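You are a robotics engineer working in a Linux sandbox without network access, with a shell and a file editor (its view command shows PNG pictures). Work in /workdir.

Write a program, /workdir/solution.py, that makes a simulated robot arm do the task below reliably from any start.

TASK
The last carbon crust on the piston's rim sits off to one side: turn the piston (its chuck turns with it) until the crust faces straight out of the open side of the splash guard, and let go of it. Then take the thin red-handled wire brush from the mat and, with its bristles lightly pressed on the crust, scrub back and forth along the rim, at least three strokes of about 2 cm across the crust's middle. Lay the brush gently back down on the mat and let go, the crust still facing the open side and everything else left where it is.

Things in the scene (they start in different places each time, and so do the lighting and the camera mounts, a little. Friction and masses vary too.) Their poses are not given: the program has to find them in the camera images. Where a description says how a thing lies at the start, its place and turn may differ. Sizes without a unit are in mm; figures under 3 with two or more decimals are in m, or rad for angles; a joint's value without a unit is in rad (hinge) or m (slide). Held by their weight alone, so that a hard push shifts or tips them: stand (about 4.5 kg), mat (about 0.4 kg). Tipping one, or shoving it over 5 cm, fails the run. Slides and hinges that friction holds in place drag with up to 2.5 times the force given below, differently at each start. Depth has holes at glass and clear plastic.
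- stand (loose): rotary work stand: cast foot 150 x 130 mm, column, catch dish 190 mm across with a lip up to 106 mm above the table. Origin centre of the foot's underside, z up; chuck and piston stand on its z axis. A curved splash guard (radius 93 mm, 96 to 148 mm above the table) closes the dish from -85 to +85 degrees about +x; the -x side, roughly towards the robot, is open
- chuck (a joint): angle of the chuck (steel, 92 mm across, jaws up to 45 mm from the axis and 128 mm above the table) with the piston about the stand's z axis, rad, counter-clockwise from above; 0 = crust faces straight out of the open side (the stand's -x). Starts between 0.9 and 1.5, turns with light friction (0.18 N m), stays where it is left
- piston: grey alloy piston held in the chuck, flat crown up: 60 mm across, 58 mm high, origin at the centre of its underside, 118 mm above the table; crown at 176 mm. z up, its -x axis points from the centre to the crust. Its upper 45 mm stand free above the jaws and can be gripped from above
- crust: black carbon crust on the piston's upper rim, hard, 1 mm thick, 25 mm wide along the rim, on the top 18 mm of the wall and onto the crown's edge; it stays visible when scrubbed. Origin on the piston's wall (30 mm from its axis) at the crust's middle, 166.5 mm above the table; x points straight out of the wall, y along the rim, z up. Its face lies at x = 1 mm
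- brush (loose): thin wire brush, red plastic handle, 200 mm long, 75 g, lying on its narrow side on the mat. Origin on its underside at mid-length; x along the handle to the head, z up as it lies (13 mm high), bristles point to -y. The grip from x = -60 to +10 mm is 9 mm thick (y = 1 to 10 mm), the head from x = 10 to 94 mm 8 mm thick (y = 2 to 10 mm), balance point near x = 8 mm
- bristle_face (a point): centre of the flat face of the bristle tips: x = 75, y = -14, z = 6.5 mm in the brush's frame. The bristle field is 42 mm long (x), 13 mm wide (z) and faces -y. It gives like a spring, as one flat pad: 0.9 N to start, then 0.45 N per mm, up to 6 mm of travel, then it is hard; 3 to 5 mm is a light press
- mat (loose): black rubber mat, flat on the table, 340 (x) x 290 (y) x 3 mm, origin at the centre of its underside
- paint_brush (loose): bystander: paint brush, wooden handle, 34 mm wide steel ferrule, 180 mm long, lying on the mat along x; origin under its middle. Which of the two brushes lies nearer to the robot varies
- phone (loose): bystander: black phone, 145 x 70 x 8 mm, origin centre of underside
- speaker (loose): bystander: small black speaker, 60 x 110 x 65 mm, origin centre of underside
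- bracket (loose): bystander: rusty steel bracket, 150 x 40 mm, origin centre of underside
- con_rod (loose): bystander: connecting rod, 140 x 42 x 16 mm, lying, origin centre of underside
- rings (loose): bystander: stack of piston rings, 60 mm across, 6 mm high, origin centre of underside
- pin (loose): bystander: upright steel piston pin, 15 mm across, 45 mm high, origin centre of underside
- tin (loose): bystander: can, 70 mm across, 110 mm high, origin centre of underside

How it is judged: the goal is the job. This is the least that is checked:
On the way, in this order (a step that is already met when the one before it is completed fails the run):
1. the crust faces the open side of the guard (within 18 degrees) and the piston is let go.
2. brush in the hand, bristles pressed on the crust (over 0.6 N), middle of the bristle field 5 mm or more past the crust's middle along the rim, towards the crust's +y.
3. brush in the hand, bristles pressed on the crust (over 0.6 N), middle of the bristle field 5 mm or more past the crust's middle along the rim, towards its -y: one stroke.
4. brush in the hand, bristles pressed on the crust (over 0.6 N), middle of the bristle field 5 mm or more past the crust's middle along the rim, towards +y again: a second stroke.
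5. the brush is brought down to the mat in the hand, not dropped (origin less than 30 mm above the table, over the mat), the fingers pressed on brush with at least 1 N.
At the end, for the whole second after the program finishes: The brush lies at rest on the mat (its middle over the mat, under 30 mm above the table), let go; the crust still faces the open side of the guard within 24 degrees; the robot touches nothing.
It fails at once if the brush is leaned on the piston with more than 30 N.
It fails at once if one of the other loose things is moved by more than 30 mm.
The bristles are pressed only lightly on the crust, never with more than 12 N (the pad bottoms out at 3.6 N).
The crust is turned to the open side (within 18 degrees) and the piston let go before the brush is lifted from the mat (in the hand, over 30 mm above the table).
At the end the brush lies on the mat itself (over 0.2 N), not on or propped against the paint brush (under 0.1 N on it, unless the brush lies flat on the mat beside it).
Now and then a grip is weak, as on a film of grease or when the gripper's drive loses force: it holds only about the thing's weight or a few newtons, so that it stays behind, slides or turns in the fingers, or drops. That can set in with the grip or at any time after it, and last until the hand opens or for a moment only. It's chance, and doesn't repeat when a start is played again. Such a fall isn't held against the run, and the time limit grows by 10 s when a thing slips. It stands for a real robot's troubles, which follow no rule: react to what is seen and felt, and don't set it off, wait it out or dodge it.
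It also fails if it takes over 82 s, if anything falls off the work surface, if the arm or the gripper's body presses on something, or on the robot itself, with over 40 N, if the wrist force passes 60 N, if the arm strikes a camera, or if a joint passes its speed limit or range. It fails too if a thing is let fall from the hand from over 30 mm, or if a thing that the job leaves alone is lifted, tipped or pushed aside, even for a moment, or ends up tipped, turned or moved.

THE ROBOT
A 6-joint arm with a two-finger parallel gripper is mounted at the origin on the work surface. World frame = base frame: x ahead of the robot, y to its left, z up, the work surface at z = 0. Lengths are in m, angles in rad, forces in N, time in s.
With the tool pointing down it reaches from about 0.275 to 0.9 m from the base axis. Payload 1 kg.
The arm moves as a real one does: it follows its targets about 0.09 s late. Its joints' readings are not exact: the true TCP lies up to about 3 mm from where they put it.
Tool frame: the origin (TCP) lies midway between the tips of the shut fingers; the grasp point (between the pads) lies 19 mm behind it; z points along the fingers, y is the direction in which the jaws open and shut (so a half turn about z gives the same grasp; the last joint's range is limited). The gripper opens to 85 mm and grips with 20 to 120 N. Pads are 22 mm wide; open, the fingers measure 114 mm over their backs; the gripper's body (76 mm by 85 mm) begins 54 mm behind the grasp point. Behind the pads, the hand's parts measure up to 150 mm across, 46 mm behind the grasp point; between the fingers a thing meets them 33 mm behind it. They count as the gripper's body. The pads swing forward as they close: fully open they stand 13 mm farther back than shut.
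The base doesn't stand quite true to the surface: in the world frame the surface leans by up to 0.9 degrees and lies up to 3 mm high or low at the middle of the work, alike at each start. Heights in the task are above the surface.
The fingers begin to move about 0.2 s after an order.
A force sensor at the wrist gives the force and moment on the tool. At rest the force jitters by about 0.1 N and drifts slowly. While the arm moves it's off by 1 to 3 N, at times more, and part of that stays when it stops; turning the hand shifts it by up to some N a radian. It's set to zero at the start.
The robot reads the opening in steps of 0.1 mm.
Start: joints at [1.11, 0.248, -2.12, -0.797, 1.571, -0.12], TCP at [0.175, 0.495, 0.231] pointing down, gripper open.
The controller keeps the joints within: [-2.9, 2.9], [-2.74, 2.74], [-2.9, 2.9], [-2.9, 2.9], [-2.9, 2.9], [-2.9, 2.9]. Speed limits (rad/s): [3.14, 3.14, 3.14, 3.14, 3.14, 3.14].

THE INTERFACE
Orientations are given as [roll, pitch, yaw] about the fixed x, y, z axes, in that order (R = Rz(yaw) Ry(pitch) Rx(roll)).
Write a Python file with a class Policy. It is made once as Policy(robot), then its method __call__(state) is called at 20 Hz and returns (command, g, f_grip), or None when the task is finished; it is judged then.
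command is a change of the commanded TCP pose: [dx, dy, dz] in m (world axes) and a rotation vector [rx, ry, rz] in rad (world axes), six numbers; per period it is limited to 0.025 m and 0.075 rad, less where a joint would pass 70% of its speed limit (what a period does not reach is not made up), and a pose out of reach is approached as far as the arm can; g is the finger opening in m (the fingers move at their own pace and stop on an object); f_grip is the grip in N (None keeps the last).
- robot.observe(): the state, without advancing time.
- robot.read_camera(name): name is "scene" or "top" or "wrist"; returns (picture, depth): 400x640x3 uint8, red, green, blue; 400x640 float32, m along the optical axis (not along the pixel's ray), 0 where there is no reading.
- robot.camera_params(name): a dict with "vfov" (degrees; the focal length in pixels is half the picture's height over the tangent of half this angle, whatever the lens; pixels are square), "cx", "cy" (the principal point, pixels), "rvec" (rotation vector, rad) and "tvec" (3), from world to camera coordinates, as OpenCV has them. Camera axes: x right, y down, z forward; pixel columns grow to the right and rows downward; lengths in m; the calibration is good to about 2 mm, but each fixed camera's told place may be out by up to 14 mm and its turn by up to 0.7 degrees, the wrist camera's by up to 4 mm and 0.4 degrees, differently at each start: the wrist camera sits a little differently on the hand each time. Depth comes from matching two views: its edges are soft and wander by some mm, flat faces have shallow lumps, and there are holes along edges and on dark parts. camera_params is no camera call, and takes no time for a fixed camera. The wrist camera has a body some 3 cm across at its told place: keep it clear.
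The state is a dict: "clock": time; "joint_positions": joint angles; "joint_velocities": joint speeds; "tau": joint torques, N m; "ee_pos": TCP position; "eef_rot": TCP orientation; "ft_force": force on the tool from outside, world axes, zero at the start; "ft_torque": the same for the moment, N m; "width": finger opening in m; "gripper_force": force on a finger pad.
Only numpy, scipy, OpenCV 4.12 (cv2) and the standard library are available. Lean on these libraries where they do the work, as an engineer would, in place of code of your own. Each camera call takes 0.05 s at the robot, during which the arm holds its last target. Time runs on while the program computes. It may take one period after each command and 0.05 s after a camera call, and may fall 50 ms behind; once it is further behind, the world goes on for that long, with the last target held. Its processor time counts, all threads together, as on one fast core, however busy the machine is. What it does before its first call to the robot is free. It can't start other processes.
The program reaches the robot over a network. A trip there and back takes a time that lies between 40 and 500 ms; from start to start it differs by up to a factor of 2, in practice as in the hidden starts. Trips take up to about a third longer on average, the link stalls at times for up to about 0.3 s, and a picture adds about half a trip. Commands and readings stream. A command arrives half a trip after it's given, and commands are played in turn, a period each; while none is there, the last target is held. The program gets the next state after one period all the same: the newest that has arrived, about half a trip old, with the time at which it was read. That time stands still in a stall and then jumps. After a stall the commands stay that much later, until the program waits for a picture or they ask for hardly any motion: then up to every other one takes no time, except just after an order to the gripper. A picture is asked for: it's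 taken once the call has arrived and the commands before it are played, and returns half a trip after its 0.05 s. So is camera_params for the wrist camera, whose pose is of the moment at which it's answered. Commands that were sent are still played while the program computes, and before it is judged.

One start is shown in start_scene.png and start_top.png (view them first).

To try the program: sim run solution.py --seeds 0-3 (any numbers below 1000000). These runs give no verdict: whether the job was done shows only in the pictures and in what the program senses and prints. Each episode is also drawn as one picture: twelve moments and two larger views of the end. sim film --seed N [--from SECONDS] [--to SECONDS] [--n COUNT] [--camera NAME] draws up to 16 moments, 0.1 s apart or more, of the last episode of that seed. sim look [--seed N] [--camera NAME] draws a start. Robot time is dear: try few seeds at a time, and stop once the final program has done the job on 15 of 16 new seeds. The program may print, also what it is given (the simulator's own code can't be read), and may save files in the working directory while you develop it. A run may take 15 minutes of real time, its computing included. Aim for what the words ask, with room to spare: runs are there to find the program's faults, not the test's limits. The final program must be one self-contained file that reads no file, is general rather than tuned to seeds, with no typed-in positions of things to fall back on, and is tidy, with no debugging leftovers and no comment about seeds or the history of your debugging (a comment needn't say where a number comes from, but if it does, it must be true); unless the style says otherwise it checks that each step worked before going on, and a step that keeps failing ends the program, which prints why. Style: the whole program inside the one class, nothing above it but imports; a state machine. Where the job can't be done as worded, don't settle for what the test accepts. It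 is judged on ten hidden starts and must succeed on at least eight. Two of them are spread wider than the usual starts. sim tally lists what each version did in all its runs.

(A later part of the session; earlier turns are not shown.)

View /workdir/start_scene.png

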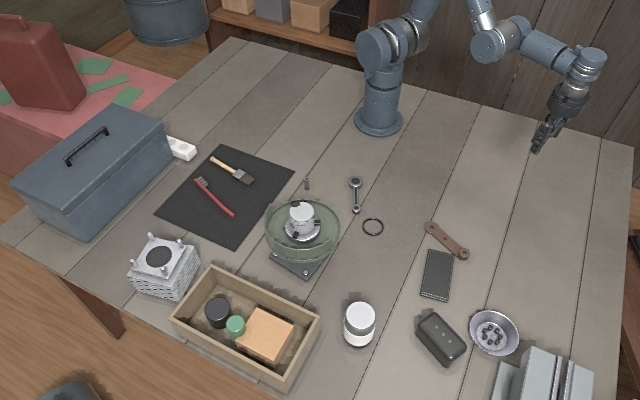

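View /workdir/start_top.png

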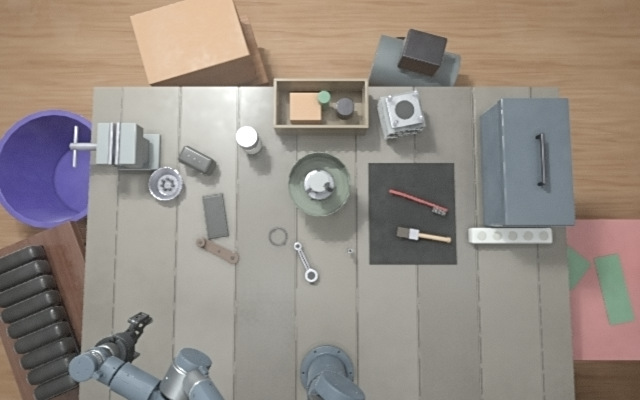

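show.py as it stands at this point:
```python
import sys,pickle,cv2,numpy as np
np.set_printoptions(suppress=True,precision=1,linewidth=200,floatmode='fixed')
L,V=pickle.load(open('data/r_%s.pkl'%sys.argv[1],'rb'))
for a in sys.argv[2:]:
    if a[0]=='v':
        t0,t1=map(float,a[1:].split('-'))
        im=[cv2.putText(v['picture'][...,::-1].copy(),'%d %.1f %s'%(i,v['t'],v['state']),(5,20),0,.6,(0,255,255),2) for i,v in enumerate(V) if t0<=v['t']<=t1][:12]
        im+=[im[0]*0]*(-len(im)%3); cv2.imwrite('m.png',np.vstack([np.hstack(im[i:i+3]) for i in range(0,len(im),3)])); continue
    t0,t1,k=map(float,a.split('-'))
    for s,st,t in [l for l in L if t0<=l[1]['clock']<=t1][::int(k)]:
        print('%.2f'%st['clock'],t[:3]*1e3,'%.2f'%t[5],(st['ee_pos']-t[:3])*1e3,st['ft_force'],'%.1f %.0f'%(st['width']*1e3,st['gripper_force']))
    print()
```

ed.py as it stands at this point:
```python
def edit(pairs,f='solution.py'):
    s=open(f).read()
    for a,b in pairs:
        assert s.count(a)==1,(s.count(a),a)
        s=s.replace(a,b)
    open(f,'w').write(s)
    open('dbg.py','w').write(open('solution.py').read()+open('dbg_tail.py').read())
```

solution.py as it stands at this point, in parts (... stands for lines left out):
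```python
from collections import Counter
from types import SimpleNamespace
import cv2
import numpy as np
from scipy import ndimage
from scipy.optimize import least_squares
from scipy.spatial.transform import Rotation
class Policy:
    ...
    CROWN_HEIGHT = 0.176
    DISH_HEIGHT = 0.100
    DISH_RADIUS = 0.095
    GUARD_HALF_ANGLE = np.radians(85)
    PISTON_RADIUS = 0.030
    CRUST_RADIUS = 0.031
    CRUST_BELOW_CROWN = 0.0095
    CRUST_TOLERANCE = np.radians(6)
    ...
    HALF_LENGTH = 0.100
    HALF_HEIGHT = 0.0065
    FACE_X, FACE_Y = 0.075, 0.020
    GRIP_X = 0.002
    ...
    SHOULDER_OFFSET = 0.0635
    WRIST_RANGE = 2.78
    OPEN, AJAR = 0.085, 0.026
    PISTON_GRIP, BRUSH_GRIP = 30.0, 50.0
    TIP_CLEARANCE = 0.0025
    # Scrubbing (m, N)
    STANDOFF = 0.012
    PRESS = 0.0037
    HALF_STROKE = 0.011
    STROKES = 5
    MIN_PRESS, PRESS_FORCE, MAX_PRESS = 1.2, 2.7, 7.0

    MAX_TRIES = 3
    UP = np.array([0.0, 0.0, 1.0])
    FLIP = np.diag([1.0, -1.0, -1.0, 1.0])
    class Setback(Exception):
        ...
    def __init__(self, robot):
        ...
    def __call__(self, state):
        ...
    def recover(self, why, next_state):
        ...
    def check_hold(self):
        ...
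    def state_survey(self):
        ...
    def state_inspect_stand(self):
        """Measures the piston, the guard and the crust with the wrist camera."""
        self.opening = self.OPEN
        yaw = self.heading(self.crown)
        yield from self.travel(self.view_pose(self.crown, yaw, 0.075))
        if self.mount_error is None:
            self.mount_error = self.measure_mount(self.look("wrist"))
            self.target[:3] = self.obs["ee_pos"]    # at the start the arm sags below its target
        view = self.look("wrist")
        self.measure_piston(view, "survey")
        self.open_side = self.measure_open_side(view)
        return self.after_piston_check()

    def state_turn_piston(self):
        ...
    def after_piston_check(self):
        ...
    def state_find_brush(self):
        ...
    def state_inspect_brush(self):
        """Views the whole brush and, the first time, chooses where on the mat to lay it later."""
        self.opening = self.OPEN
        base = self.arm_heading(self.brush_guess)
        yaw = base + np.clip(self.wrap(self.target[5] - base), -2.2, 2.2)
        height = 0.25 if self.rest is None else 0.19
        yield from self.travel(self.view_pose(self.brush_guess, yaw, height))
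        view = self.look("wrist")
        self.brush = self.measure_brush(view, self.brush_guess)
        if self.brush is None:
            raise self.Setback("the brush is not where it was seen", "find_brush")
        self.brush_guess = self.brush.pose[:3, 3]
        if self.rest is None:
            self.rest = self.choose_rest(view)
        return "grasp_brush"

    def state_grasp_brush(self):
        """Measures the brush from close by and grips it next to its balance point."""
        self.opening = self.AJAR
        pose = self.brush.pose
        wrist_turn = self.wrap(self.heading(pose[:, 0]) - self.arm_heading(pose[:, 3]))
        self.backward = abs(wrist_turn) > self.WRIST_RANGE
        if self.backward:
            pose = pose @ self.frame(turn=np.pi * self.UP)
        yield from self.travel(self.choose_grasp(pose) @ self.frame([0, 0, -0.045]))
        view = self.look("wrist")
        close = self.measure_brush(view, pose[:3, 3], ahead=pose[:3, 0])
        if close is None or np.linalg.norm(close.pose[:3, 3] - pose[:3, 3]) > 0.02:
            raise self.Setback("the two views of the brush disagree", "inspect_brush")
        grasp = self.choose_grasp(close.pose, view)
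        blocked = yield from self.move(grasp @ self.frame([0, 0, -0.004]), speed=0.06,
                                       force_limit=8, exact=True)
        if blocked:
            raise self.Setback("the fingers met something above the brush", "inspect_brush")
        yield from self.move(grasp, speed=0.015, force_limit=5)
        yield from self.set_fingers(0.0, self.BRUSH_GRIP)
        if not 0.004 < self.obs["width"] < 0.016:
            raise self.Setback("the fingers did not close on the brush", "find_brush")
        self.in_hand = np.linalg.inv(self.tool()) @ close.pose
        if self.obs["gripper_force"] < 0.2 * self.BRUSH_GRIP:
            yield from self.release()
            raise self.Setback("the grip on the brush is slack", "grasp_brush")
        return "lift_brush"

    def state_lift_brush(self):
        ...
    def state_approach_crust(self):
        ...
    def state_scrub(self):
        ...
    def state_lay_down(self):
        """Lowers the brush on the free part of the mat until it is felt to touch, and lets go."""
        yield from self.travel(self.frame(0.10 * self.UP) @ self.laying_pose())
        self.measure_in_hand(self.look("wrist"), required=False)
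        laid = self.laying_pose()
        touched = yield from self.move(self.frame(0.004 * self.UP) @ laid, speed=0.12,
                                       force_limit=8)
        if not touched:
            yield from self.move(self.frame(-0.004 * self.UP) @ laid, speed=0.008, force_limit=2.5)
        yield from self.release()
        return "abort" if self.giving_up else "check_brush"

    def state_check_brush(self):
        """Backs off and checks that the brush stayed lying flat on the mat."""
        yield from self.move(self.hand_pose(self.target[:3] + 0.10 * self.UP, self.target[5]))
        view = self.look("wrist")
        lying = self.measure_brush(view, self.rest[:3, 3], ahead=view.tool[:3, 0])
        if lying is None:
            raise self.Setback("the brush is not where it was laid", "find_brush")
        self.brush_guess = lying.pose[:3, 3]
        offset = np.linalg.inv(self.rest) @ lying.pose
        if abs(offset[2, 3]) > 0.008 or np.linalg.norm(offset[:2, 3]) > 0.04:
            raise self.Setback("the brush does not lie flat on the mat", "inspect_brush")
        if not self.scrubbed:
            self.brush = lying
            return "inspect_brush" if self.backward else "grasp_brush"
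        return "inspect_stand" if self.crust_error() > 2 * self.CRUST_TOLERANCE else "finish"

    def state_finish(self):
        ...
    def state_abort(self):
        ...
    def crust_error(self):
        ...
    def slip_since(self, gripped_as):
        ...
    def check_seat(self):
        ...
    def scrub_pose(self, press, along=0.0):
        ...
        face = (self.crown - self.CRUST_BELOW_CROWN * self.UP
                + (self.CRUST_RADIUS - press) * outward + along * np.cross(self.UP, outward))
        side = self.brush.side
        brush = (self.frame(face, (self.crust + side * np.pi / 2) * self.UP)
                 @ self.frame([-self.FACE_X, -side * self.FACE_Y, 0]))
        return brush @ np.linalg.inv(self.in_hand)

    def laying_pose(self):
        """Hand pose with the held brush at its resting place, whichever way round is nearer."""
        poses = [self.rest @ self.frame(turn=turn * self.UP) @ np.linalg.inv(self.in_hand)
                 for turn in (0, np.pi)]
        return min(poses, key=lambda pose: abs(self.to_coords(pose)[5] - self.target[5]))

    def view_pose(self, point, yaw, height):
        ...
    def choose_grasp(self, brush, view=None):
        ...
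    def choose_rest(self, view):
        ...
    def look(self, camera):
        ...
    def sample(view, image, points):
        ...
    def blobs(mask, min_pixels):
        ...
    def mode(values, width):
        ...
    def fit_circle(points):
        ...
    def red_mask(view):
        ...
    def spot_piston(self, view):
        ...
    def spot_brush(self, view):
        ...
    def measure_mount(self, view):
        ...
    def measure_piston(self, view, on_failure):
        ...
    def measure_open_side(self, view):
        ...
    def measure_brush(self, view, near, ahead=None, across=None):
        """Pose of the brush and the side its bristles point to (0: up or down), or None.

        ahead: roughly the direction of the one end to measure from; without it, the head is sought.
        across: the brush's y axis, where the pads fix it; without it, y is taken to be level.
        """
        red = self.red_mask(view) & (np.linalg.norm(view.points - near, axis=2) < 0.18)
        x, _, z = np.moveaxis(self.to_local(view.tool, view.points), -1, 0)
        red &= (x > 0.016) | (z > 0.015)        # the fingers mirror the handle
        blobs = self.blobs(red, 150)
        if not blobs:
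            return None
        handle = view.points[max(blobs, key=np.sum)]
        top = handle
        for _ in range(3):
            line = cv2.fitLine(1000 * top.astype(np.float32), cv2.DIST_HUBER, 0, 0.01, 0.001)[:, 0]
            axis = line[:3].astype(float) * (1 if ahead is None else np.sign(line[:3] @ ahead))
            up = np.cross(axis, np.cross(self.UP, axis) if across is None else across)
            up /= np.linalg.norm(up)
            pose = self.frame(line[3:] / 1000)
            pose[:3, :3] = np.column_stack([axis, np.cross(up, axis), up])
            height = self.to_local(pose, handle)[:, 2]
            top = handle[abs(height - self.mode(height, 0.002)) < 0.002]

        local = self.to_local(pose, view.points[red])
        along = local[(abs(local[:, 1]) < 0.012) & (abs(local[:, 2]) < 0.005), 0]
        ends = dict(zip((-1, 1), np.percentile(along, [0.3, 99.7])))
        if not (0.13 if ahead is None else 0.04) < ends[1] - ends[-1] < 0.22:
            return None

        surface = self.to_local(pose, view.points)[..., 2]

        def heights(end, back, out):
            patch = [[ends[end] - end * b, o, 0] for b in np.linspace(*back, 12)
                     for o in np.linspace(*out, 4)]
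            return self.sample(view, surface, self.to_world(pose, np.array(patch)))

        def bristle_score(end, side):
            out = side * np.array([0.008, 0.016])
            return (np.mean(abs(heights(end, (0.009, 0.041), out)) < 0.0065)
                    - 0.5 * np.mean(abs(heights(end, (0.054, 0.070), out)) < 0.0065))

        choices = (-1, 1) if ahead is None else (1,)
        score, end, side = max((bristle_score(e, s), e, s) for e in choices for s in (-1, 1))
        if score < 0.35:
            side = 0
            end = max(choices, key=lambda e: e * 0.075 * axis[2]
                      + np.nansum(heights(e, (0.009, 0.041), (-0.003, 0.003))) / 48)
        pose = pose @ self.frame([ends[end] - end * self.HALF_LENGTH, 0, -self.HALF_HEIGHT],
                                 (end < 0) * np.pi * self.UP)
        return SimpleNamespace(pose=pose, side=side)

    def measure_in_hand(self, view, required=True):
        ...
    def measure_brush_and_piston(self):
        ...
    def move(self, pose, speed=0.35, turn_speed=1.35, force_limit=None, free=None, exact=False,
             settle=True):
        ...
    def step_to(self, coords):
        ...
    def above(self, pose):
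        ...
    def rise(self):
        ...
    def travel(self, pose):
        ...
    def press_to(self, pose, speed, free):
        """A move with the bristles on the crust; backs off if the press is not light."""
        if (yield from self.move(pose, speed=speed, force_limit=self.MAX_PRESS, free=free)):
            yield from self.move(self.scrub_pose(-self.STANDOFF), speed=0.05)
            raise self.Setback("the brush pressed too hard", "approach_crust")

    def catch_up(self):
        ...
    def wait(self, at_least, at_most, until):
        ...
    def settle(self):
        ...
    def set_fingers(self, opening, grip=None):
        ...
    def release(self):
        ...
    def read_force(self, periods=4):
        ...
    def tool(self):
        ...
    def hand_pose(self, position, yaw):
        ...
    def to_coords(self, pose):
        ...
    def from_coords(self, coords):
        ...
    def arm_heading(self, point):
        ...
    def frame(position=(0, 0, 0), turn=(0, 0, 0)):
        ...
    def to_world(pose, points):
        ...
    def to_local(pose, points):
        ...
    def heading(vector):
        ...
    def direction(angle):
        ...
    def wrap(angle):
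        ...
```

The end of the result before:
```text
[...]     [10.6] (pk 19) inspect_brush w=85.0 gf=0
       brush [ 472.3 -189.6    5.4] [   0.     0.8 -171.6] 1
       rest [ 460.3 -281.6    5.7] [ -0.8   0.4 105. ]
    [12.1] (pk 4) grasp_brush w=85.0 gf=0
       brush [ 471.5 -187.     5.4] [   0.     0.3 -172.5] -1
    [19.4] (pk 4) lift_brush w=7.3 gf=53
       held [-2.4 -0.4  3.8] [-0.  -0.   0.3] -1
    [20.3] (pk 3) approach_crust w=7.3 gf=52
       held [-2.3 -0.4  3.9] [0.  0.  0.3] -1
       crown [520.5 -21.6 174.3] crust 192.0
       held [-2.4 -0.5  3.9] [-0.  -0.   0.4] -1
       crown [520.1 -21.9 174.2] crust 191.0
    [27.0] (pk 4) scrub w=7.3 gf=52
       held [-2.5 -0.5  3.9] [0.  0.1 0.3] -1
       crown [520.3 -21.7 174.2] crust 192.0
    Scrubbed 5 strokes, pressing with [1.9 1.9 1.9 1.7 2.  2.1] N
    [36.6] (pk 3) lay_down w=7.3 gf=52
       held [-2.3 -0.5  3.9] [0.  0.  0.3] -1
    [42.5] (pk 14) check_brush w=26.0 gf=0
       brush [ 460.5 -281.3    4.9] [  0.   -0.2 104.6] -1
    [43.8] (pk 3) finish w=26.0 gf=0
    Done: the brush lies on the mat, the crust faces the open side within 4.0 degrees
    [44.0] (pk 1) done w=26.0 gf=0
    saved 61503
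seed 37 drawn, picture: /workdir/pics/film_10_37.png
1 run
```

```bash
cd /workdir; python3 show.py 23192 7.2-10.4-4 24.5-27.6-4 42.7-46.5-3; python3 show.py 54369 6.5-9.4-4 12.7-19.6-5;  python3 show.py 61503 27-30-2
```

```text
7.26 [656.2   2.6 147.5] 0.94 [ 0.8 -0.2  1.3] [ 0.2 -0.2 -0.2] 85.0 0
7.46 [656.2   2.6 147.5] 0.94 [ 0.8 -0.2  1.4] [-0.0  0.2  0.2] 72.8 0
7.66 [656.2   2.6 147.5] 0.94 [0.3 0.9 1.4] [-9.2  2.1  8.3] 59.0 36
7.85 [656.2   2.6 147.5] 0.90 [0.2 0.9 1.4] [-9.4  2.3  8.9] 59.0 36
8.05 [656.2   2.6 147.5] 0.72 [0.3 0.9 1.4] [-9.0  1.5  8.7] 59.0 36
8.25 [656.2   2.6 147.5] 0.52 [0.4 0.8 1.4] [-8.0  1.1  8.2] 59.0 36
8.45 [656.2   2.6 147.5] 0.32 [0.5 0.7 1.4] [-5.6 -0.2  6.2] 59.0 36
8.66 [656.2   2.6 147.5] 0.13 [0.5 0.6 1.4] [-4.8 -1.6  6.4] 59.0 36
8.86 [656.2   2.6 147.5] -0.07 [0.6 0.5 1.4] [-4.2 -2.5  4.5] 59.0 36
9.06 [656.2   2.6 147.5] -0.22 [0.7 0.3 1.4] [-3.7 -4.0  3.9] 59.0 35
9.26 [656.2   2.6 147.5] -0.24 [0.7 0.3 1.5] [-4.5 -4.9  3.9] 59.0 35
9.56 [656.2   2.6 147.5] -0.24 [0.7 0.3 1.5] [-4.3 -4.3  3.3] 59.0 35
9.88 [656.2   2.6 147.5] -0.24 [0.7 0.3 1.5] [-4.3 -4.4  3.6] 59.0 35
10.08 [656.2   2.6 147.5] -0.24 [ 1.0 -0.5  1.6] [ 0.8 -0.4  0.7] 79.5 0
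10.28 [656.2   2.6 147.5] -0.24 [0.7 0.2 1.3] [0.7 0.6 0.3] 85.0 0

24.52 [ 445.9 -291.2   76.5] -1.88 [ 0.5 -0.3 22.4] [ 1.3 -1.2 -0.3] 7.0 54
24.73 [ 446.0 -291.2   53.2] -1.88 [ 0.5  0.7 27.6] [ 1.6 -0.5 -0.6] 7.0 54
24.93 [ 446.0 -291.1   29.8] -1.89 [ 0.4  2.2 26.8] [ 1.8 -0.0 -0.5] 7.0 54
25.12 [ 446.1 -291.1    9.8] -1.89 [-1.0  3.5 23.4] [ 1.1 -0.0 -1.2] 7.0 54
25.32 [ 446.1 -291.1    6.4] -1.89 [-1.1  3.5  4.1] [ 1.2 -0.7 -1.6] 7.0 54
25.64 [ 446.1 -291.1    6.2] -1.89 [-0.1  0.5 -0.0] [ 1.3 -0.4 -1.2] 7.0 54
25.84 [ 446.1 -291.1    4.6] -1.89 [-0.2  0.2  1.6] [ 1.2 -0.2 -0.8] 7.0 54
26.04 [ 446.1 -291.1    3.0] -1.89 [ 0.2 -0.2  2.5] [ 1.1  0.2 -0.5] 7.0 54
26.23 [ 446.1 -291.1    1.4] -1.89 [ 0.1 -0.1  2.2] [ 1.3 -0.5 -0.9] 7.0 54
26.44 [ 446.1 -291.2    1.7] -1.89 [ 0.1 -0.1  1.0] [-3.0  3.0  7.7] 7.0 55
26.88 [ 446.2 -291.2    3.3] -1.89 [ 0.8 -0.5 -0.5] [-1.0  1.7  5.2] 7.0 54
27.18 [ 446.2 -291.2    3.3] -1.89 [ 0.4 -0.3 -0.5] [ 1.7 -0.5  0.1] 7.0 54
27.38 [ 446.2 -291.2    3.3] -1.89 [ 0.4 -0.3 -0.0] [ 1.0 -0.6 -0.2] 20.4 0
27.58 [ 446.2 -291.2    3.3] -1.89 [ 0.5 -0.4  0.3] [ 1.1 -0.5 -0.1] 26.0 0

42.83 [580.9 -55.9 160.8] 1.37 [-1.9  0.3  0.0] [-0.2 -0.5 -0.9] 7.4 53
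42.98 [585.0 -56.7 160.8] 1.36 [-6.1  1.0  0.0] [-0.3 -0.3 -0.7] 7.4 53
43.24 [585.7 -56.8 160.7] 1.36 [-0.7  0.5  0.5] [ 0.0 -0.2 -0.9] 7.4 53
43.40 [585.7 -56.8 160.7] 1.36 [-0.1  0.3  0.1] [-0.1 -0.4 -0.7] 7.4 53
43.55 [585.7 -56.8 160.7] 1.36 [-0.0  0.2  0.2] [-0.2 -0.4 -0.7] 7.4 53
43.70 [586.6 -57.0 160.7] 1.36 [-0.9  0.2  0.1] [ 0.0 -0.8 -1.0] 7.4 53
43.85 [588.3 -57.3 160.7] 1.36 [-2.5  0.6  0.1] [-0.0 -0.4 -0.8] 7.4 53
44.00 [590.1 -57.7 160.7] 1.36 [-2.8  0.6  0.1] [-0.1 -0.5 -1.0] 7.4 53
44.15 [591.8 -58.0 160.7] 1.36 [-2.8  0.6  0.1] [-0.2 -0.2 -0.6] 7.4 53
44.30 [593.3 -58.3 160.7] 1.36 [-2.6  0.5  0.0] [-1.0 -0.2 -0.2] 7.4 53
44.58 [593.3 -58.3 160.7] 1.36 [-0.4  0.1 -0.3] [-2.2 -0.1 -0.6] 7.4 53
44.73 [593.3 -58.3 160.7] 1.36 [-0.4  0.1 -0.3] [-2.2 -0.0 -0.6] 7.4 53
44.98 [593.3 -58.3 160.7] 1.36 [-0.3  0.0 -0.2] [-2.1  0.2 -0.9] 7.4 53
45.13 [593.3 -58.3 160.7] 1.36 [-0.2  0.0 -0.2] [-2.0  0.2 -1.1] 7.4 53
45.28 [593.1 -59.4 160.7] 1.36 [-0.0  1.1 -0.2] [-2.1 -0.1 -1.1] 7.4 53
45.43 [591.7 -65.9 160.7] 1.36 [ 1.3  7.6 -0.2] [-2.3  0.1 -1.1] 7.4 53
45.58 [591.1 -69.1 160.7] 1.36 [ 1.9  9.3 -0.1] [-1.8  0.9 -0.6] 7.4 53
45.84 [591.1 -69.1 160.7] 1.36 [ 0.6  0.7 -0.4] [-2.2  1.0 -0.4] 7.4 53
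45.99 [591.1 -69.1 160.7] 1.36 [ 0.1  0.4 -0.7] [-2.3  0.5 -0.6] 7.4 53
46.14 [591.6 -66.7 160.7] 1.36 [-0.6 -2.2 -0.7] [-1.8  0.4 -0.7] 7.4 53
46.29 [593.0 -59.5 160.7] 1.36 [-2.1 -9.6 -0.3] [-1.9  0.2 -0.9] 7.4 53
46.44 [594.5 -52.3 160.7] 1.36 [ -3.2 -14.0  -0.3] [-1.9 -0.4 -0.6] 7.4 53

6.52 [555.5   8.4 147.7] 1.51 [ 0.7 -0.5  1.1] [0.4 0.3 0.0] 85.0 0
6.79 [555.5   8.4 147.7] 1.51 [ 0.6 -0.1  1.0] [ 0.1  0.4 -0.5] 85.0 0
6.99 [555.5   8.4 147.7] 1.51 [ 0.4 -0.0  0.9] [-0.5 -0.0 -0.2] 65.8 0
7.18 [555.5   8.4 147.7] 1.51 [-0.2 -0.1  1.1] [-10.4   0.3  12.6] 58.9 41
7.39 [555.5   8.4 147.7] 1.43 [-0.2 -0.0  1.2] [-10.7   0.3  13.2] 58.9 41
7.59 [555.5   8.4 147.7] 1.24 [-0.2 -0.1  1.1] [-11.0   0.2  13.5] 58.9 41
7.78 [555.5   8.4 147.7] 1.04 [-0.2 -0.0  1.1] [-11.0  -0.5  14.5] 58.9 41
7.99 [555.5   8.4 147.7] 0.85 [-0.2  0.0  1.1] [-10.5  -0.5  14.8] 58.9 41
8.19 [555.5   8.4 147.7] 0.65 [-0.2  0.0  1.1] [-10.7  -1.4  15.0] 58.9 41
8.39 [555.5   8.4 147.7] 0.45 [-0.2  0.1  1.1] [-12.6  -3.3  15.4] 58.9 41
8.59 [555.5   8.4 147.7] 0.30 [-0.2  0.2  1.1] [-12.4  -4.1  15.0] 58.9 41
8.79 [555.5   8.4 147.7] 0.28 [-0.2  0.2  1.1] [-12.7  -4.5  15.1] 58.9 41
9.07 [555.5   8.4 147.7] 0.28 [-0.2  0.2  1.1] [-12.7  -4.3  14.8] 58.9 41
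9.36 [555.5   8.4 147.7] 0.28 [-0.2  0.2  1.1] [-12.8  -4.6  14.9] 58.9 41

12.81 [ 530.2 -239.9  259.3] 0.28 [0.4 0.0 0.9] [-0.1  0.3 -0.1] 85.0 0
13.06 [ 531.1 -241.0  256.9] 0.17 [-0.5  1.1  3.2] [-0.1  0.6 -0.3] 83.6 0
13.32 [ 533.8 -244.3  250.0] -0.15 [-3.1  3.3  5.6] [-0.8 -0.2 -0.0] 47.3 0
13.57 [ 536.6 -247.7  242.8] -0.48 [-3.2  3.1  5.6] [ 0.1 -0.2 -0.5] 26.0 0
13.82 [ 539.3 -251.1  235.6] -0.82 [-3.2  3.1  5.5] [ 0.3  0.4 -0.7] 26.0 0
14.07 [ 542.1 -254.5  228.5] -1.15 [-3.2  3.1  5.5] [ 0.7  1.7 -0.2] 26.0 0
14.32 [ 544.8 -257.9  221.3] -1.48 [-3.1  3.1  5.5] [ 0.2  0.6 -1.0] 26.0 0
14.57 [ 547.6 -261.3  214.2] -1.81 [-3.1  3.1  5.4] [-0.6 -0.4 -0.7] 26.0 0
14.82 [ 550.3 -264.7  207.0] -2.14 [-3.1  3.1  5.4] [0.7 0.6 0.6] 26.0 0
15.07 [ 552.2 -266.9  202.2] -2.36 [-2.2  2.0  3.0] [ 0.6 -0.0  0.3] 26.0 0
15.32 [ 552.3 -267.0  196.0] -2.37 [-0.9  0.3  5.3] [ 0.4  0.6 -0.3] 26.0 0
15.57 [ 552.7 -266.6  139.0] -2.37 [ 2.9 -2.4 54.5] [ 0.1 -0.4  2.1] 26.0 0
15.82 [ 553.2 -266.1   70.9] -2.37 [ 1.2 -2.2 57.2] [-1.1  1.9 -0.2] 26.0 0
16.07 [ 553.4 -266.0   47.9] -2.37 [ 0.1 -1.8 14.3] [-0.5  0.2 -1.0] 26.0 0
16.39 [ 553.4 -266.0   47.9] -2.37 [ 0.5 -1.9  1.0] [ 0.1  0.5 -0.5] 26.0 0
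16.94 [ 553.6 -265.7   37.5] -2.38 [ 0.4 -0.4 11.1] [ 0.5  0.4 -0.1] 26.0 0
17.19 [ 553.9 -265.2   22.5] -2.38 [-0.8  0.6 12.9] [ 0.1  0.5 -0.1] 26.0 0
17.44 [ 554.1 -264.8    8.0] -2.38 [-0.2  0.0 12.4] [ 0.2  0.9 -0.1] 26.0 0
17.77 [ 554.2 -264.8    6.1] -2.38 [0.0 0.2 0.5] [-0.2  0.9 -0.6] 26.0 0
18.10 [ 554.2 -264.8    6.1] -2.38 [ 0.9 -0.3  1.0] [ 0.5  0.1 -0.2] 26.0 0
18.35 [ 554.2 -264.8    5.1] -2.38 [ 0.8 -0.3  1.6] [ 0.2  0.1 -0.2] 26.0 0
18.60 [ 554.2 -264.7    2.1] -2.38 [ 0.4 -0.0  2.6] [ 0.3  0.3 -0.4] 26.0 0
18.93 [ 554.2 -264.7    2.1] -2.38 [-0.1  0.3 -0.1] [ 0.4  0.3 -0.0] 26.0 0
19.26 [ 554.2 -264.7    2.1] -2.38 [-0.2  0.2 -0.1] [ 0.4  0.2 -0.0] 26.0 0
19.51 [ 554.2 -264.7    2.1] -2.38 [-0.1  0.2 -0.0] [-0.6  1.1  2.8] 7.3 53

27.12 [ 475.4 -105.2  160.9] 1.77 [-1.6 -0.2 -0.1] [ 0.4 -0.7 -1.0] 7.3 52
27.22 [ 477.7 -104.4  160.9] 1.76 [-4.0 -1.0 -0.1] [ 0.3 -0.6 -1.0] 7.3 52
27.32 [ 479.5 -103.8  160.8] 1.76 [-5.6 -1.7  0.0] [-0.1 -0.2 -0.9] 7.3 52
27.50 [ 479.5 -103.8  160.8] 1.76 [-0.6 -1.4  0.6] [ 0.5 -0.7 -0.9] 7.3 52
27.60 [ 479.5 -103.8  160.8] 1.76 [-0.3 -0.8  0.2] [-0.1 -0.7 -0.9] 7.3 52
27.70 [ 479.5 -103.8  160.8] 1.76 [-0.2 -0.5  0.2] [-0.1 -0.8 -0.5] 7.3 52
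27.80 [ 479.5 -103.8  160.8] 1.76 [-0.1 -0.2  0.2] [-0.0 -0.7 -0.8] 7.3 52
27.90 [ 479.8 -103.7  160.8] 1.76 [-0.3 -0.2  0.1] [ 0.4 -0.9 -0.9] 7.3 52
27.99 [ 481.0 -103.5  160.8] 1.76 [-1.5 -0.3  0.1] [-0.1 -0.8 -1.0] 7.3 52
28.10 [ 482.1 -103.3  160.8] 1.76 [-2.3 -0.5  0.1] [-0.1 -0.6 -1.0] 7.3 52
28.20 [ 483.3 -103.1  160.8] 1.76 [-2.4 -0.5  0.1] [-0.4 -0.9 -1.2] 7.3 52
28.30 [ 484.5 -102.8  160.8] 1.76 [-2.3 -0.5  0.1] [-0.3 -0.5 -1.2] 7.3 52
28.40 [ 485.6 -102.6  160.8] 1.76 [-2.4 -0.5  0.0] [-0.1 -0.8 -0.9] 7.3 52
28.50 [ 486.8 -102.4  160.8] 1.76 [-2.4 -0.5  0.0] [-0.8 -0.7 -0.5] 7.3 52
28.60 [ 487.1 -102.3  160.8] 1.76 [-2.0 -0.4 -0.3] [-1.3 -1.4 -0.8] 7.3 52
28.77 [ 487.1 -102.3  160.8] 1.76 [-0.5 -0.2 -0.3] [-2.0 -0.7 -1.0] 7.3 52
28.88 [ 487.1 -102.3  160.8] 1.76 [-0.4 -0.1 -0.2] [-2.3 -0.5 -1.2] 7.3 52
29.05 [ 487.1 -102.3  160.8] 1.76 [-0.3 -0.1 -0.2] [-2.0 -0.9 -0.9] 7.3 52
29.15 [ 487.1 -102.3  160.8] 1.76 [-0.3 -0.1 -0.2] [-2.2 -1.1 -1.1] 7.3 52
29.25 [ 487.1 -102.3  160.8] 1.76 [-0.3 -0.1 -0.2] [-2.0 -1.2 -1.1] 7.3 52
29.35 [ 487.1 -102.3  160.8] 1.76 [-0.2 -0.1 -0.1] [-2.1 -1.1 -1.1] 7.3 52
29.45 [ 487.3 -103.4  160.8] 1.76 [-0.4  1.0 -0.1] [-2.2 -1.1 -0.9] 7.3 52
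29.55 [ 488.1 -107.7  160.8] 1.76 [-1.2  5.4 -0.1] [-2.0 -0.8 -1.3] 7.3 52
29.65 [ 489.0 -112.0  160.8] 1.76 [-1.5  9.7  0.1] [-2.6 -0.5 -1.4] 7.3 52
29.75 [ 489.2 -113.1  160.8] 1.76 [-0.5  7.3  0.4] [-2.2 -0.9 -0.4] 7.3 52
29.93 [ 489.2 -113.1  160.8] 1.76 [0.4 1.0 0.2] [-2.2 -0.4 -0.9] 7.3 52
```

```bash
cd /workdir; cat > e2.py <<'E'
from ed import edit
edit([
("return SimpleNamespace(pose=pose, side=side)","return SimpleNamespace(pose=pose, side=side * end)"),
("    PRESS = 0.0037\n","    PRESS = 0.0045      # travel past the seen contact; the bristles take up about 3.7 mm of it\n"),
('''        if (yield from self.move(pose, speed=speed, force_limit=self.MAX_PRESS, free=free)):
''','''        if (yield from self.move(pose, speed, force_limit=self.MAX_PRESS, free=free, settle=False)):
'''),
('''        laid = self.laying_pose()
        touched = yield from self.move(self.frame(0.004 * self.UP) @ laid, speed=0.12,
                                       force_limit=8)
        if not touched:
            yield from self.move(self.frame(-0.004 * self.UP) @ laid, speed=0.008, force_limit=2.5)
''','''        laid, droop = self.laying_pose(), self.excess_droop()
        # A brush that hangs steeply is set on its low end and swung down about that end.
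        low_end = np.sign(droop) * self.direction(self.heading(laid[:, 0]))
        for angle in np.arange(0, abs(droop) + 0.24, 0.25)[::-1]:
            arc = self.HALF_LENGTH * ((1 - np.cos(angle)) * low_end + np.sin(angle) * self.UP)
            if (yield from self.move(self.frame(arc + 0.002 * self.UP) @ laid,
                                     speed=0.06 if droop else 0.14, force_limit=12)):
                break
        else:
            yield from self.move(self.frame(-0.004 * self.UP) @ laid, speed=0.003, force_limit=1.5)
'''),
('''        poses = [self.rest @ self.frame(turn=turn * self.UP) @ np.linalg.inv(self.in_hand)
''','''        in_hand = self.frame(turn=[0, self.excess_droop(), 0]) @ self.in_hand
        poses = [self.rest @ self.frame(turn=turn * self.UP) @ np.linalg.inv(in_hand)
'''),
('''    def laying_pose(self):''','''    def excess_droop(self):
        """The part of the held brush's tilt that is too much to make up for by tilting the hand."""
        droop = np.arcsin(self.in_hand[2, 0])
        return droop - np.clip(droop, -0.3, 0.3)

    def laying_pose(self):'''),
('''        blocked = yield from self.move(grasp @ self.frame([0, 0, -0.004]), speed=0.06,
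                                       force_limit=8, exact=True)
        if blocked:
''','''        if (yield from self.move(grasp @ self.frame([0, 0, -0.003]), speed=0.06, force_limit=8)):
'''),
('''        yield from self.move(grasp, speed=0.015, force_limit=5)
''','''        self.target[:3] = self.obs["ee_pos"]
        yield from self.move(grasp, speed=0.015, force_limit=5)
'''),
('''        lying = self.measure_brush(view, self.rest[:3, 3], ahead=view.tool[:3, 0])
''','''        lying = self.measure_brush(view, self.rest[:3, 3])
'''),
('''        yield from self.move(self.hand_pose(self.target[:3] + 0.10 * self.UP, self.target[5]))
        view''','''        yaw = self.target[5]
        yield from self.move(self.hand_pose(self.target[:3] + 0.03 * self.UP, yaw), settle=False)
        self.opening = self.OPEN
        yield from self.move(self.view_pose(self.rest[:3, 3], yaw, 0.14))
        view'''),
('''            return "inspect_brush" if self.backward else "grasp_brush"''','''            return "grasp_brush"'''),
])
E
python3 e2.py; sim run dbg.py --seeds 100-107 > o.txt; grep -vE '^\s+(mount|crown|open|rest)|drawn' o.txt
```

```text
seed 100: ran (40.99 s, 0.54 s of it while the program computed)
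  peaks (forces smoothed over 0.04 s; joint_speed as a share of its limit): {'wrist_N': 11.98, 'joint_speed': 0.42}
  printed:
    [0.1] (pk 0) inspect_stand w=85.4 gf=0
    [2.9] (pk 3) turn_piston w=85.0 gf=0
    [10.3] (pk 22) inspect_brush w=85.0 gf=0
       brush [ 471.6 -274.4    4.1] [  0.    0.2 111.5] -1
    [12.6] (pk 4) grasp_brush w=85.0 gf=0
       brush [ 472.1 -271.9    4.4] [ -0.  -0. 111.] -1
    [18.8] (pk 2) lift_brush w=7.4 gf=53
       held [-2.3 -0.2  4.2] [0.  0.1 0. ] -1
    [19.6] (pk 2) approach_crust w=7.4 gf=53
       held [-2.3 -0.3  4.3] [-0.   0.1 -0. ] -1
       held [-2.7 -0.2  4.3] [-0.   0.2 -0.1] -1
    [23.9] (pk 3) scrub w=7.4 gf=53
       held [-2.3 -0.3  4.3] [0.  0.2 0. ] -1
    Scrubbed 5 strokes, pressing with [2.4 2.9 2.2 2.4 2.4 2.5] N
    [31.5] (pk 3) lay_down w=7.4 gf=53
       held [-2.8 -0.3  4.2] [-0.   0.1 -0. ] -1
    [37.8] (pk 5) check_brush w=26.0 gf=0
       brush [ 472.  -287.8    4.6] [ 0.  -0.3 75.6] -1
    [39.4] (pk 6) finish w=85.0 gf=0
    Done: the brush lies on the mat, the crust faces the open side within 3.0 degrees
    [39.6] (pk 1) done w=85.0 gf=0
    saved 42728
seed 101: ran (39.43 s, 0.45 s of it while the program computed)
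  peaks (forces smoothed over 0.04 s; joint_speed as a share of its limit): {'wrist_N': 13.07, 'joint_speed': 0.42}
  printed:
    [0.1] (pk 0) inspect_stand w=85.4 gf=0
    [3.3] (pk 4) turn_piston w=85.0 gf=0
    [10.9] (pk 22) inspect_brush w=85.0 gf=0
       brush [ 580.5 -206.     6.9] [-0.  -0.4 -5.2] -1
    [12.6] (pk 2) grasp_brush w=85.0 gf=0
       brush [ 580.4 -203.8    6.6] [ 0.  -0.3 -5.8] -1
    [17.2] (pk 8) lift_brush w=7.3 gf=52
       held [-1.6 -0.2  3.9] [-0.  -0.   0.5] -1
    [18.1] (pk 2) approach_crust w=7.3 gf=52
       held [-1.8 -0.4  4. ] [-0.  -0.1  0.7] -1
       held [-1.8 -0.3  4.1] [0.  0.  0.7] -1
    [22.5] (pk 3) scrub w=7.3 gf=52
       held [-1.7 -0.2  4. ] [-0.  -0.   0.6] -1
    Scrubbed 5 strokes, pressing with [2.7 2.6 2.9 2.3 2.9 2.4] N
    [30.4] (pk 4) lay_down w=7.3 gf=52
       held [-1.8 -0.4  4. ] [-0.  -0.   0.6] -1
    [36.3] (pk 5) check_brush w=26.0 gf=0
       brush [ 617.3 -285.3    6.9] [ 0.   0.1 90.3] -1
    [37.8] (pk 4) finish w=85.0 gf=0
    Done: the brush lies on the mat, the crust faces the open side within 3.0 degrees
    [38.1] (pk 1) done w=85.0 gf=0
    saved 41844
seed 102: ran (39.23 s, 0.49 s of it while the program computed)
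  peaks (forces smoothed over 0.04 s; joint_speed as a share of its limit): {'wrist_N': 14.02, 'joint_speed': 0.45}
  printed:
    [0.1] (pk 0) inspect_stand w=85.4 gf=0
    [3.0] (pk 2) turn_piston w=85.0 gf=0
    [10.0] (pk 21) inspect_brush w=85.0 gf=0
       brush [ 471.7 -375.4    5.1] [ 0.  -0.4  4.7] -1
    [12.5] (pk 2) grasp_brush w=85.0 gf=0
       brush [ 472.4 -372.9    4.4] [ 0.  -0.4  4.3] -1
    [17.1] (pk 3) lift_brush w=7.3 gf=53
       held [-1.9 -0.2  4. ] [0.  0.2 0.4] -1
    [18.1] (pk 2) approach_crust w=8.2 gf=25
       held [-2.  -0.4  4.1] [0.  0.1 0.4] -1
       held [-2.  -0.3  4. ] [0.  0.2 0.4] -1
    [22.3] (pk 3) scrub w=8.2 gf=24
       held [-2.3 -0.3  3.8] [0.  0.4 0.3] -1
    Scrubbed 5 strokes, pressing with [2.4 1.8 1.7 2.3 1.8 2.3] N
    [29.9] (pk 3) lay_down w=8.2 gf=23
       held [-2.1 -0.2  3.8] [0.  0.4 0.3] -1
    [36.1] (pk 5) check_brush w=26.0 gf=0
       brush [ 456.2 -292.8    5.4] [-0.  -0.3 75.4] -1
    [37.7] (pk 4) finish w=85.0 gf=0
    Done: the brush lies on the mat, the crust faces the open side within 3.0 degrees
    [37.9] (pk 1) done w=85.0 gf=0
    saved 59472
seed 103: ran (44.5 s, 0.49 s of it while the program computed)
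  peaks (forces smoothed over 0.04 s; joint_speed as a share of its limit): {'wrist_N': 14.83, 'joint_speed': 0.45}
  printed:
    [0.1] (pk 0) inspect_stand w=85.4 gf=0
    [3.4] (pk 3) turn_piston w=85.0 gf=0
    [11.6] (pk 14) inspect_brush w=85.0 gf=0
       brush [ 499.8 -286.4    4.9] [  0.   -0.1 -74.7] -1
    [14.0] (pk 2) grasp_brush w=85.0 gf=0
       brush [ 500.6 -284.9    5.3] [  0.    0.1 -75.3] -1
    [20.2] (pk 3) lift_brush w=7.4 gf=52
       held [-2.   0.   4.1] [-0.   0.1 -0.2] -1
    [21.2] (pk 2) approach_crust w=7.4 gf=52
       held [-1.9 -0.3  4.1] [0.  0.1 0.2] -1
       held [-1.8 -0.3  4. ] [0.  0.  0.1] -1
    [26.9] (pk 3) scrub w=7.4 gf=52
       held [-1.9 -0.2  4. ] [0.  0.  0.1] -1
    Scrubbed 5 strokes, pressing with [2.3 2.4 2.3 2.2 2.5 2.3] N
    [34.7] (pk 3) lay_down w=7.4 gf=52
       held [-1.8 -0.2  4.1] [0.  0.1 0.1] -1
    [41.2] (pk 5) check_brush w=26.0 gf=0
       brush [ 500.3 -288.2    5.7] [ -0.    0.2 105.7] -1
    [42.9] (pk 4) finish w=85.0 gf=0
    Done: the brush lies on the mat, the crust faces the open side within 2.5 degrees
    [43.1] (pk 1) done w=85.0 gf=0
    saved 31879
seed 104: ran (41.37 s, 0.41 s of it while the program computed)
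  peaks (forces smoothed over 0.04 s; joint_speed as a share of its limit): {'wrist_N': 12.08, 'joint_speed': 0.46}
  printed:
    [0.1] (pk 0) inspect_stand w=85.4 gf=0
    [3.2] (pk 4) turn_piston w=85.0 gf=0
    [10.5] (pk 22) inspect_brush w=85.0 gf=0
       brush [ 491.3 -287.4    5.8] [  0.    0.2 112.5] -1
    [12.6] (pk 2) grasp_brush w=85.0 gf=0
       brush [ 491.  -285.1    5.3] [  0.   -0.1 112.2] -1
    [18.9] (pk 2) lift_brush w=7.3 gf=53
       held [-3.  -0.1  3.9] [0.  0.2 0.1] -1
    [19.9] (pk 2) approach_crust w=7.3 gf=52
       held [-2.8 -0.4  4. ] [0.  0.3 0.2] -1
       held [-3.  -0.3  3.9] [0.  0.1 0.2] -1
    [23.9] (pk 6) scrub w=7.3 gf=52
       held [-3.  -0.1  4. ] [0.  0.2 0.2] -1
    Scrubbed 5 strokes, pressing with [2.4 2.6 2.4 2.8 2.2 2.2] N
    [31.7] (pk 3) lay_down w=7.3 gf=52
       held [-2.9 -0.1  3.9] [0.  0.2 0. ] -1
    [38.1] (pk 6) check_brush w=26.0 gf=0
       brush [ 492.2 -287.8    6. ] [ 0.  -0.3 75.8] -1
    [39.7] (pk 4) finish w=85.0 gf=0
    Done: the brush lies on the mat, the crust faces the open side within 2.5 degrees
    [40.0] (pk 1) done w=85.0 gf=0
    saved 24077
seed 105: ran (41.3 s, 0.54 s of it while the program computed)
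  peaks (forces smoothed over 0.04 s; joint_speed as a share of its limit): {'wrist_N': 14.77, 'joint_speed': 0.44}
  printed:
    [0.1] (pk 0) inspect_stand w=85.4 gf=0
    [3.1] (pk 3) turn_piston w=85.0 gf=0
    [10.4] (pk 15) inspect_brush w=85.0 gf=0
       brush [ 472.3 -258.6    7.3] [  0.    0.  116.2] -1
    [12.6] (pk 6) grasp_brush w=85.0 gf=0
       brush [ 470.7 -256.3    5.8] [  0.    0.  115.7] -1
    [18.6] (pk 3) lift_brush w=7.3 gf=53
       held [-2.7  0.1  3.6] [0.  0.1 0.2] -1
    [19.5] (pk 2) approach_crust w=7.3 gf=52
       held [-2.9 -0.1  3.6] [0.  0.1 0.3] -1
       held [-2.8 -0.1  3.7] [0.  0.2 0.4] -1
    [23.7] (pk 6) scrub w=7.3 gf=52
       held [-2.8 -0.1  3.7] [0.  0.1 0.4] -1
    Scrubbed 5 strokes, pressing with [2.4 2.4 2.1 2.2 2.1 2.1] N
    [31.3] (pk 4) lay_down w=7.3 gf=52
       held [-2.7 -0.2  3.7] [0.  0.1 0.5] -1
    [38.2] (pk 5) check_brush w=26.0 gf=0
       brush [ 472.3 -287.1    6.5] [  0.   -0.  105.4] -1
    [39.7] (pk 4) finish w=85.0 gf=0
    Done: the brush lies on the mat, the crust faces the open side within 3.0 degrees
    [39.9] (pk 1) done w=85.0 gf=0
    saved 35657
seed 106: ran (41.04 s, 0.52 s of it while the program computed)
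  peaks (forces smoothed over 0.04 s; joint_speed as a share of its limit): {'wrist_N': 19.97, 'joint_speed': 0.43}
  printed:
    [0.1] (pk 0) inspect_stand w=85.4 gf=0
    [3.4] (pk 6) turn_piston w=85.0 gf=0
    [11.5] (pk 29) inspect_brush w=85.0 gf=0
       brush [ 516.6 -298.3    5.4] [  0.   -0.2 115.4] -1
    [13.5] (pk 6) grasp_brush w=85.0 gf=0
       brush [ 516.2 -297.     5. ] [  0.   -0.  114.9] -1
    [19.7] (pk 2) lift_brush w=7.4 gf=52
       held [-2.5 -0.   3.9] [0.  0.2 0. ] -1
    [20.7] (pk 2) approach_crust w=7.4 gf=52
       held [-3.1 -0.1  3.9] [0.  0.1 0.1] -1
       held [-3.   0.2  3.9] [-0.   0.1 -0.1] -1
    [24.3] (pk 3) scrub w=7.4 gf=52
       held [-2.5  0.1  3.9] [-0.   0.2 -0.1] -1
    Scrubbed 5 strokes, pressing with [2.1 2.  2.2 1.7 2.1 1.8] N
    [31.9] (pk 4) lay_down w=7.4 gf=52
       held [-2.5 -0.1  3.9] [0.  0.1 0. ] -1
    [37.9] (pk 5) check_brush w=26.0 gf=0
       brush [ 524.2 -288.3    5.7] [-0.  -0.1 90.4] -1
    [39.5] (pk 6) finish w=85.0 gf=0
    Done: the brush lies on the mat, the crust faces the open side within 3.5 degrees
    [39.7] (pk 1) done w=85.0 gf=0
    saved 41175
seed 107: ran (44.23 s, 0.4 s of it while the program computed)
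  peaks (forces smoothed over 0.04 s; joint_speed as a share of its limit): {'wrist_N': 15.79, 'joint_speed': 0.43}
  printed:
    [0.1] (pk 0) inspect_stand w=85.4 gf=0
    [3.8] (pk 3) turn_piston w=85.0 gf=0
    [11.6] (pk 14) inspect_brush w=85.0 gf=0
       brush [ 401.3 -264.7    3.4] [   0.     0.6 -103.4] -1
    [13.7] (pk 2) grasp_brush w=85.0 gf=0
       brush [ 401.2 -267.4    4.5] [   0.     0.  -103.5] -1
    [19.9] (pk 3) lift_brush w=7.3 gf=52
       held [-2.6 -0.1  3.4] [0.  0.1 0.3] -1
    [21.0] (pk 3) approach_crust w=7.3 gf=52
       held [-2.4 -0.2  3.4] [0.  0.  0.3] -1
       held [-2.5 -0.3  3.4] [0.  0.1 0.4] -1
    [26.9] (pk 3) scrub w=7.3 gf=52
       held [-2.6 -0.2  3.4] [0.  0.  0.3] -1
    Scrubbed 5 strokes, pressing with [2.5 2.2 2.3 2.1 2.3 2. ] N
    [34.7] (pk 3) lay_down w=7.3 gf=52
       held [-2.7 -0.1  3.5] [0.  0.1 0.2] -1
    [41.0] (pk 6) check_brush w=26.0 gf=0
       brush [ 412.7 -285.9    4.5] [  0.   -0.2 105.4] -1
    [42.6] (pk 3) finish w=85.0 gf=0
    Done: the brush lies on the mat, the crust faces the open side within 2.5 degrees
    [42.8] (pk 1) done w=85.0 gf=0
    saved 34399
8 run
```

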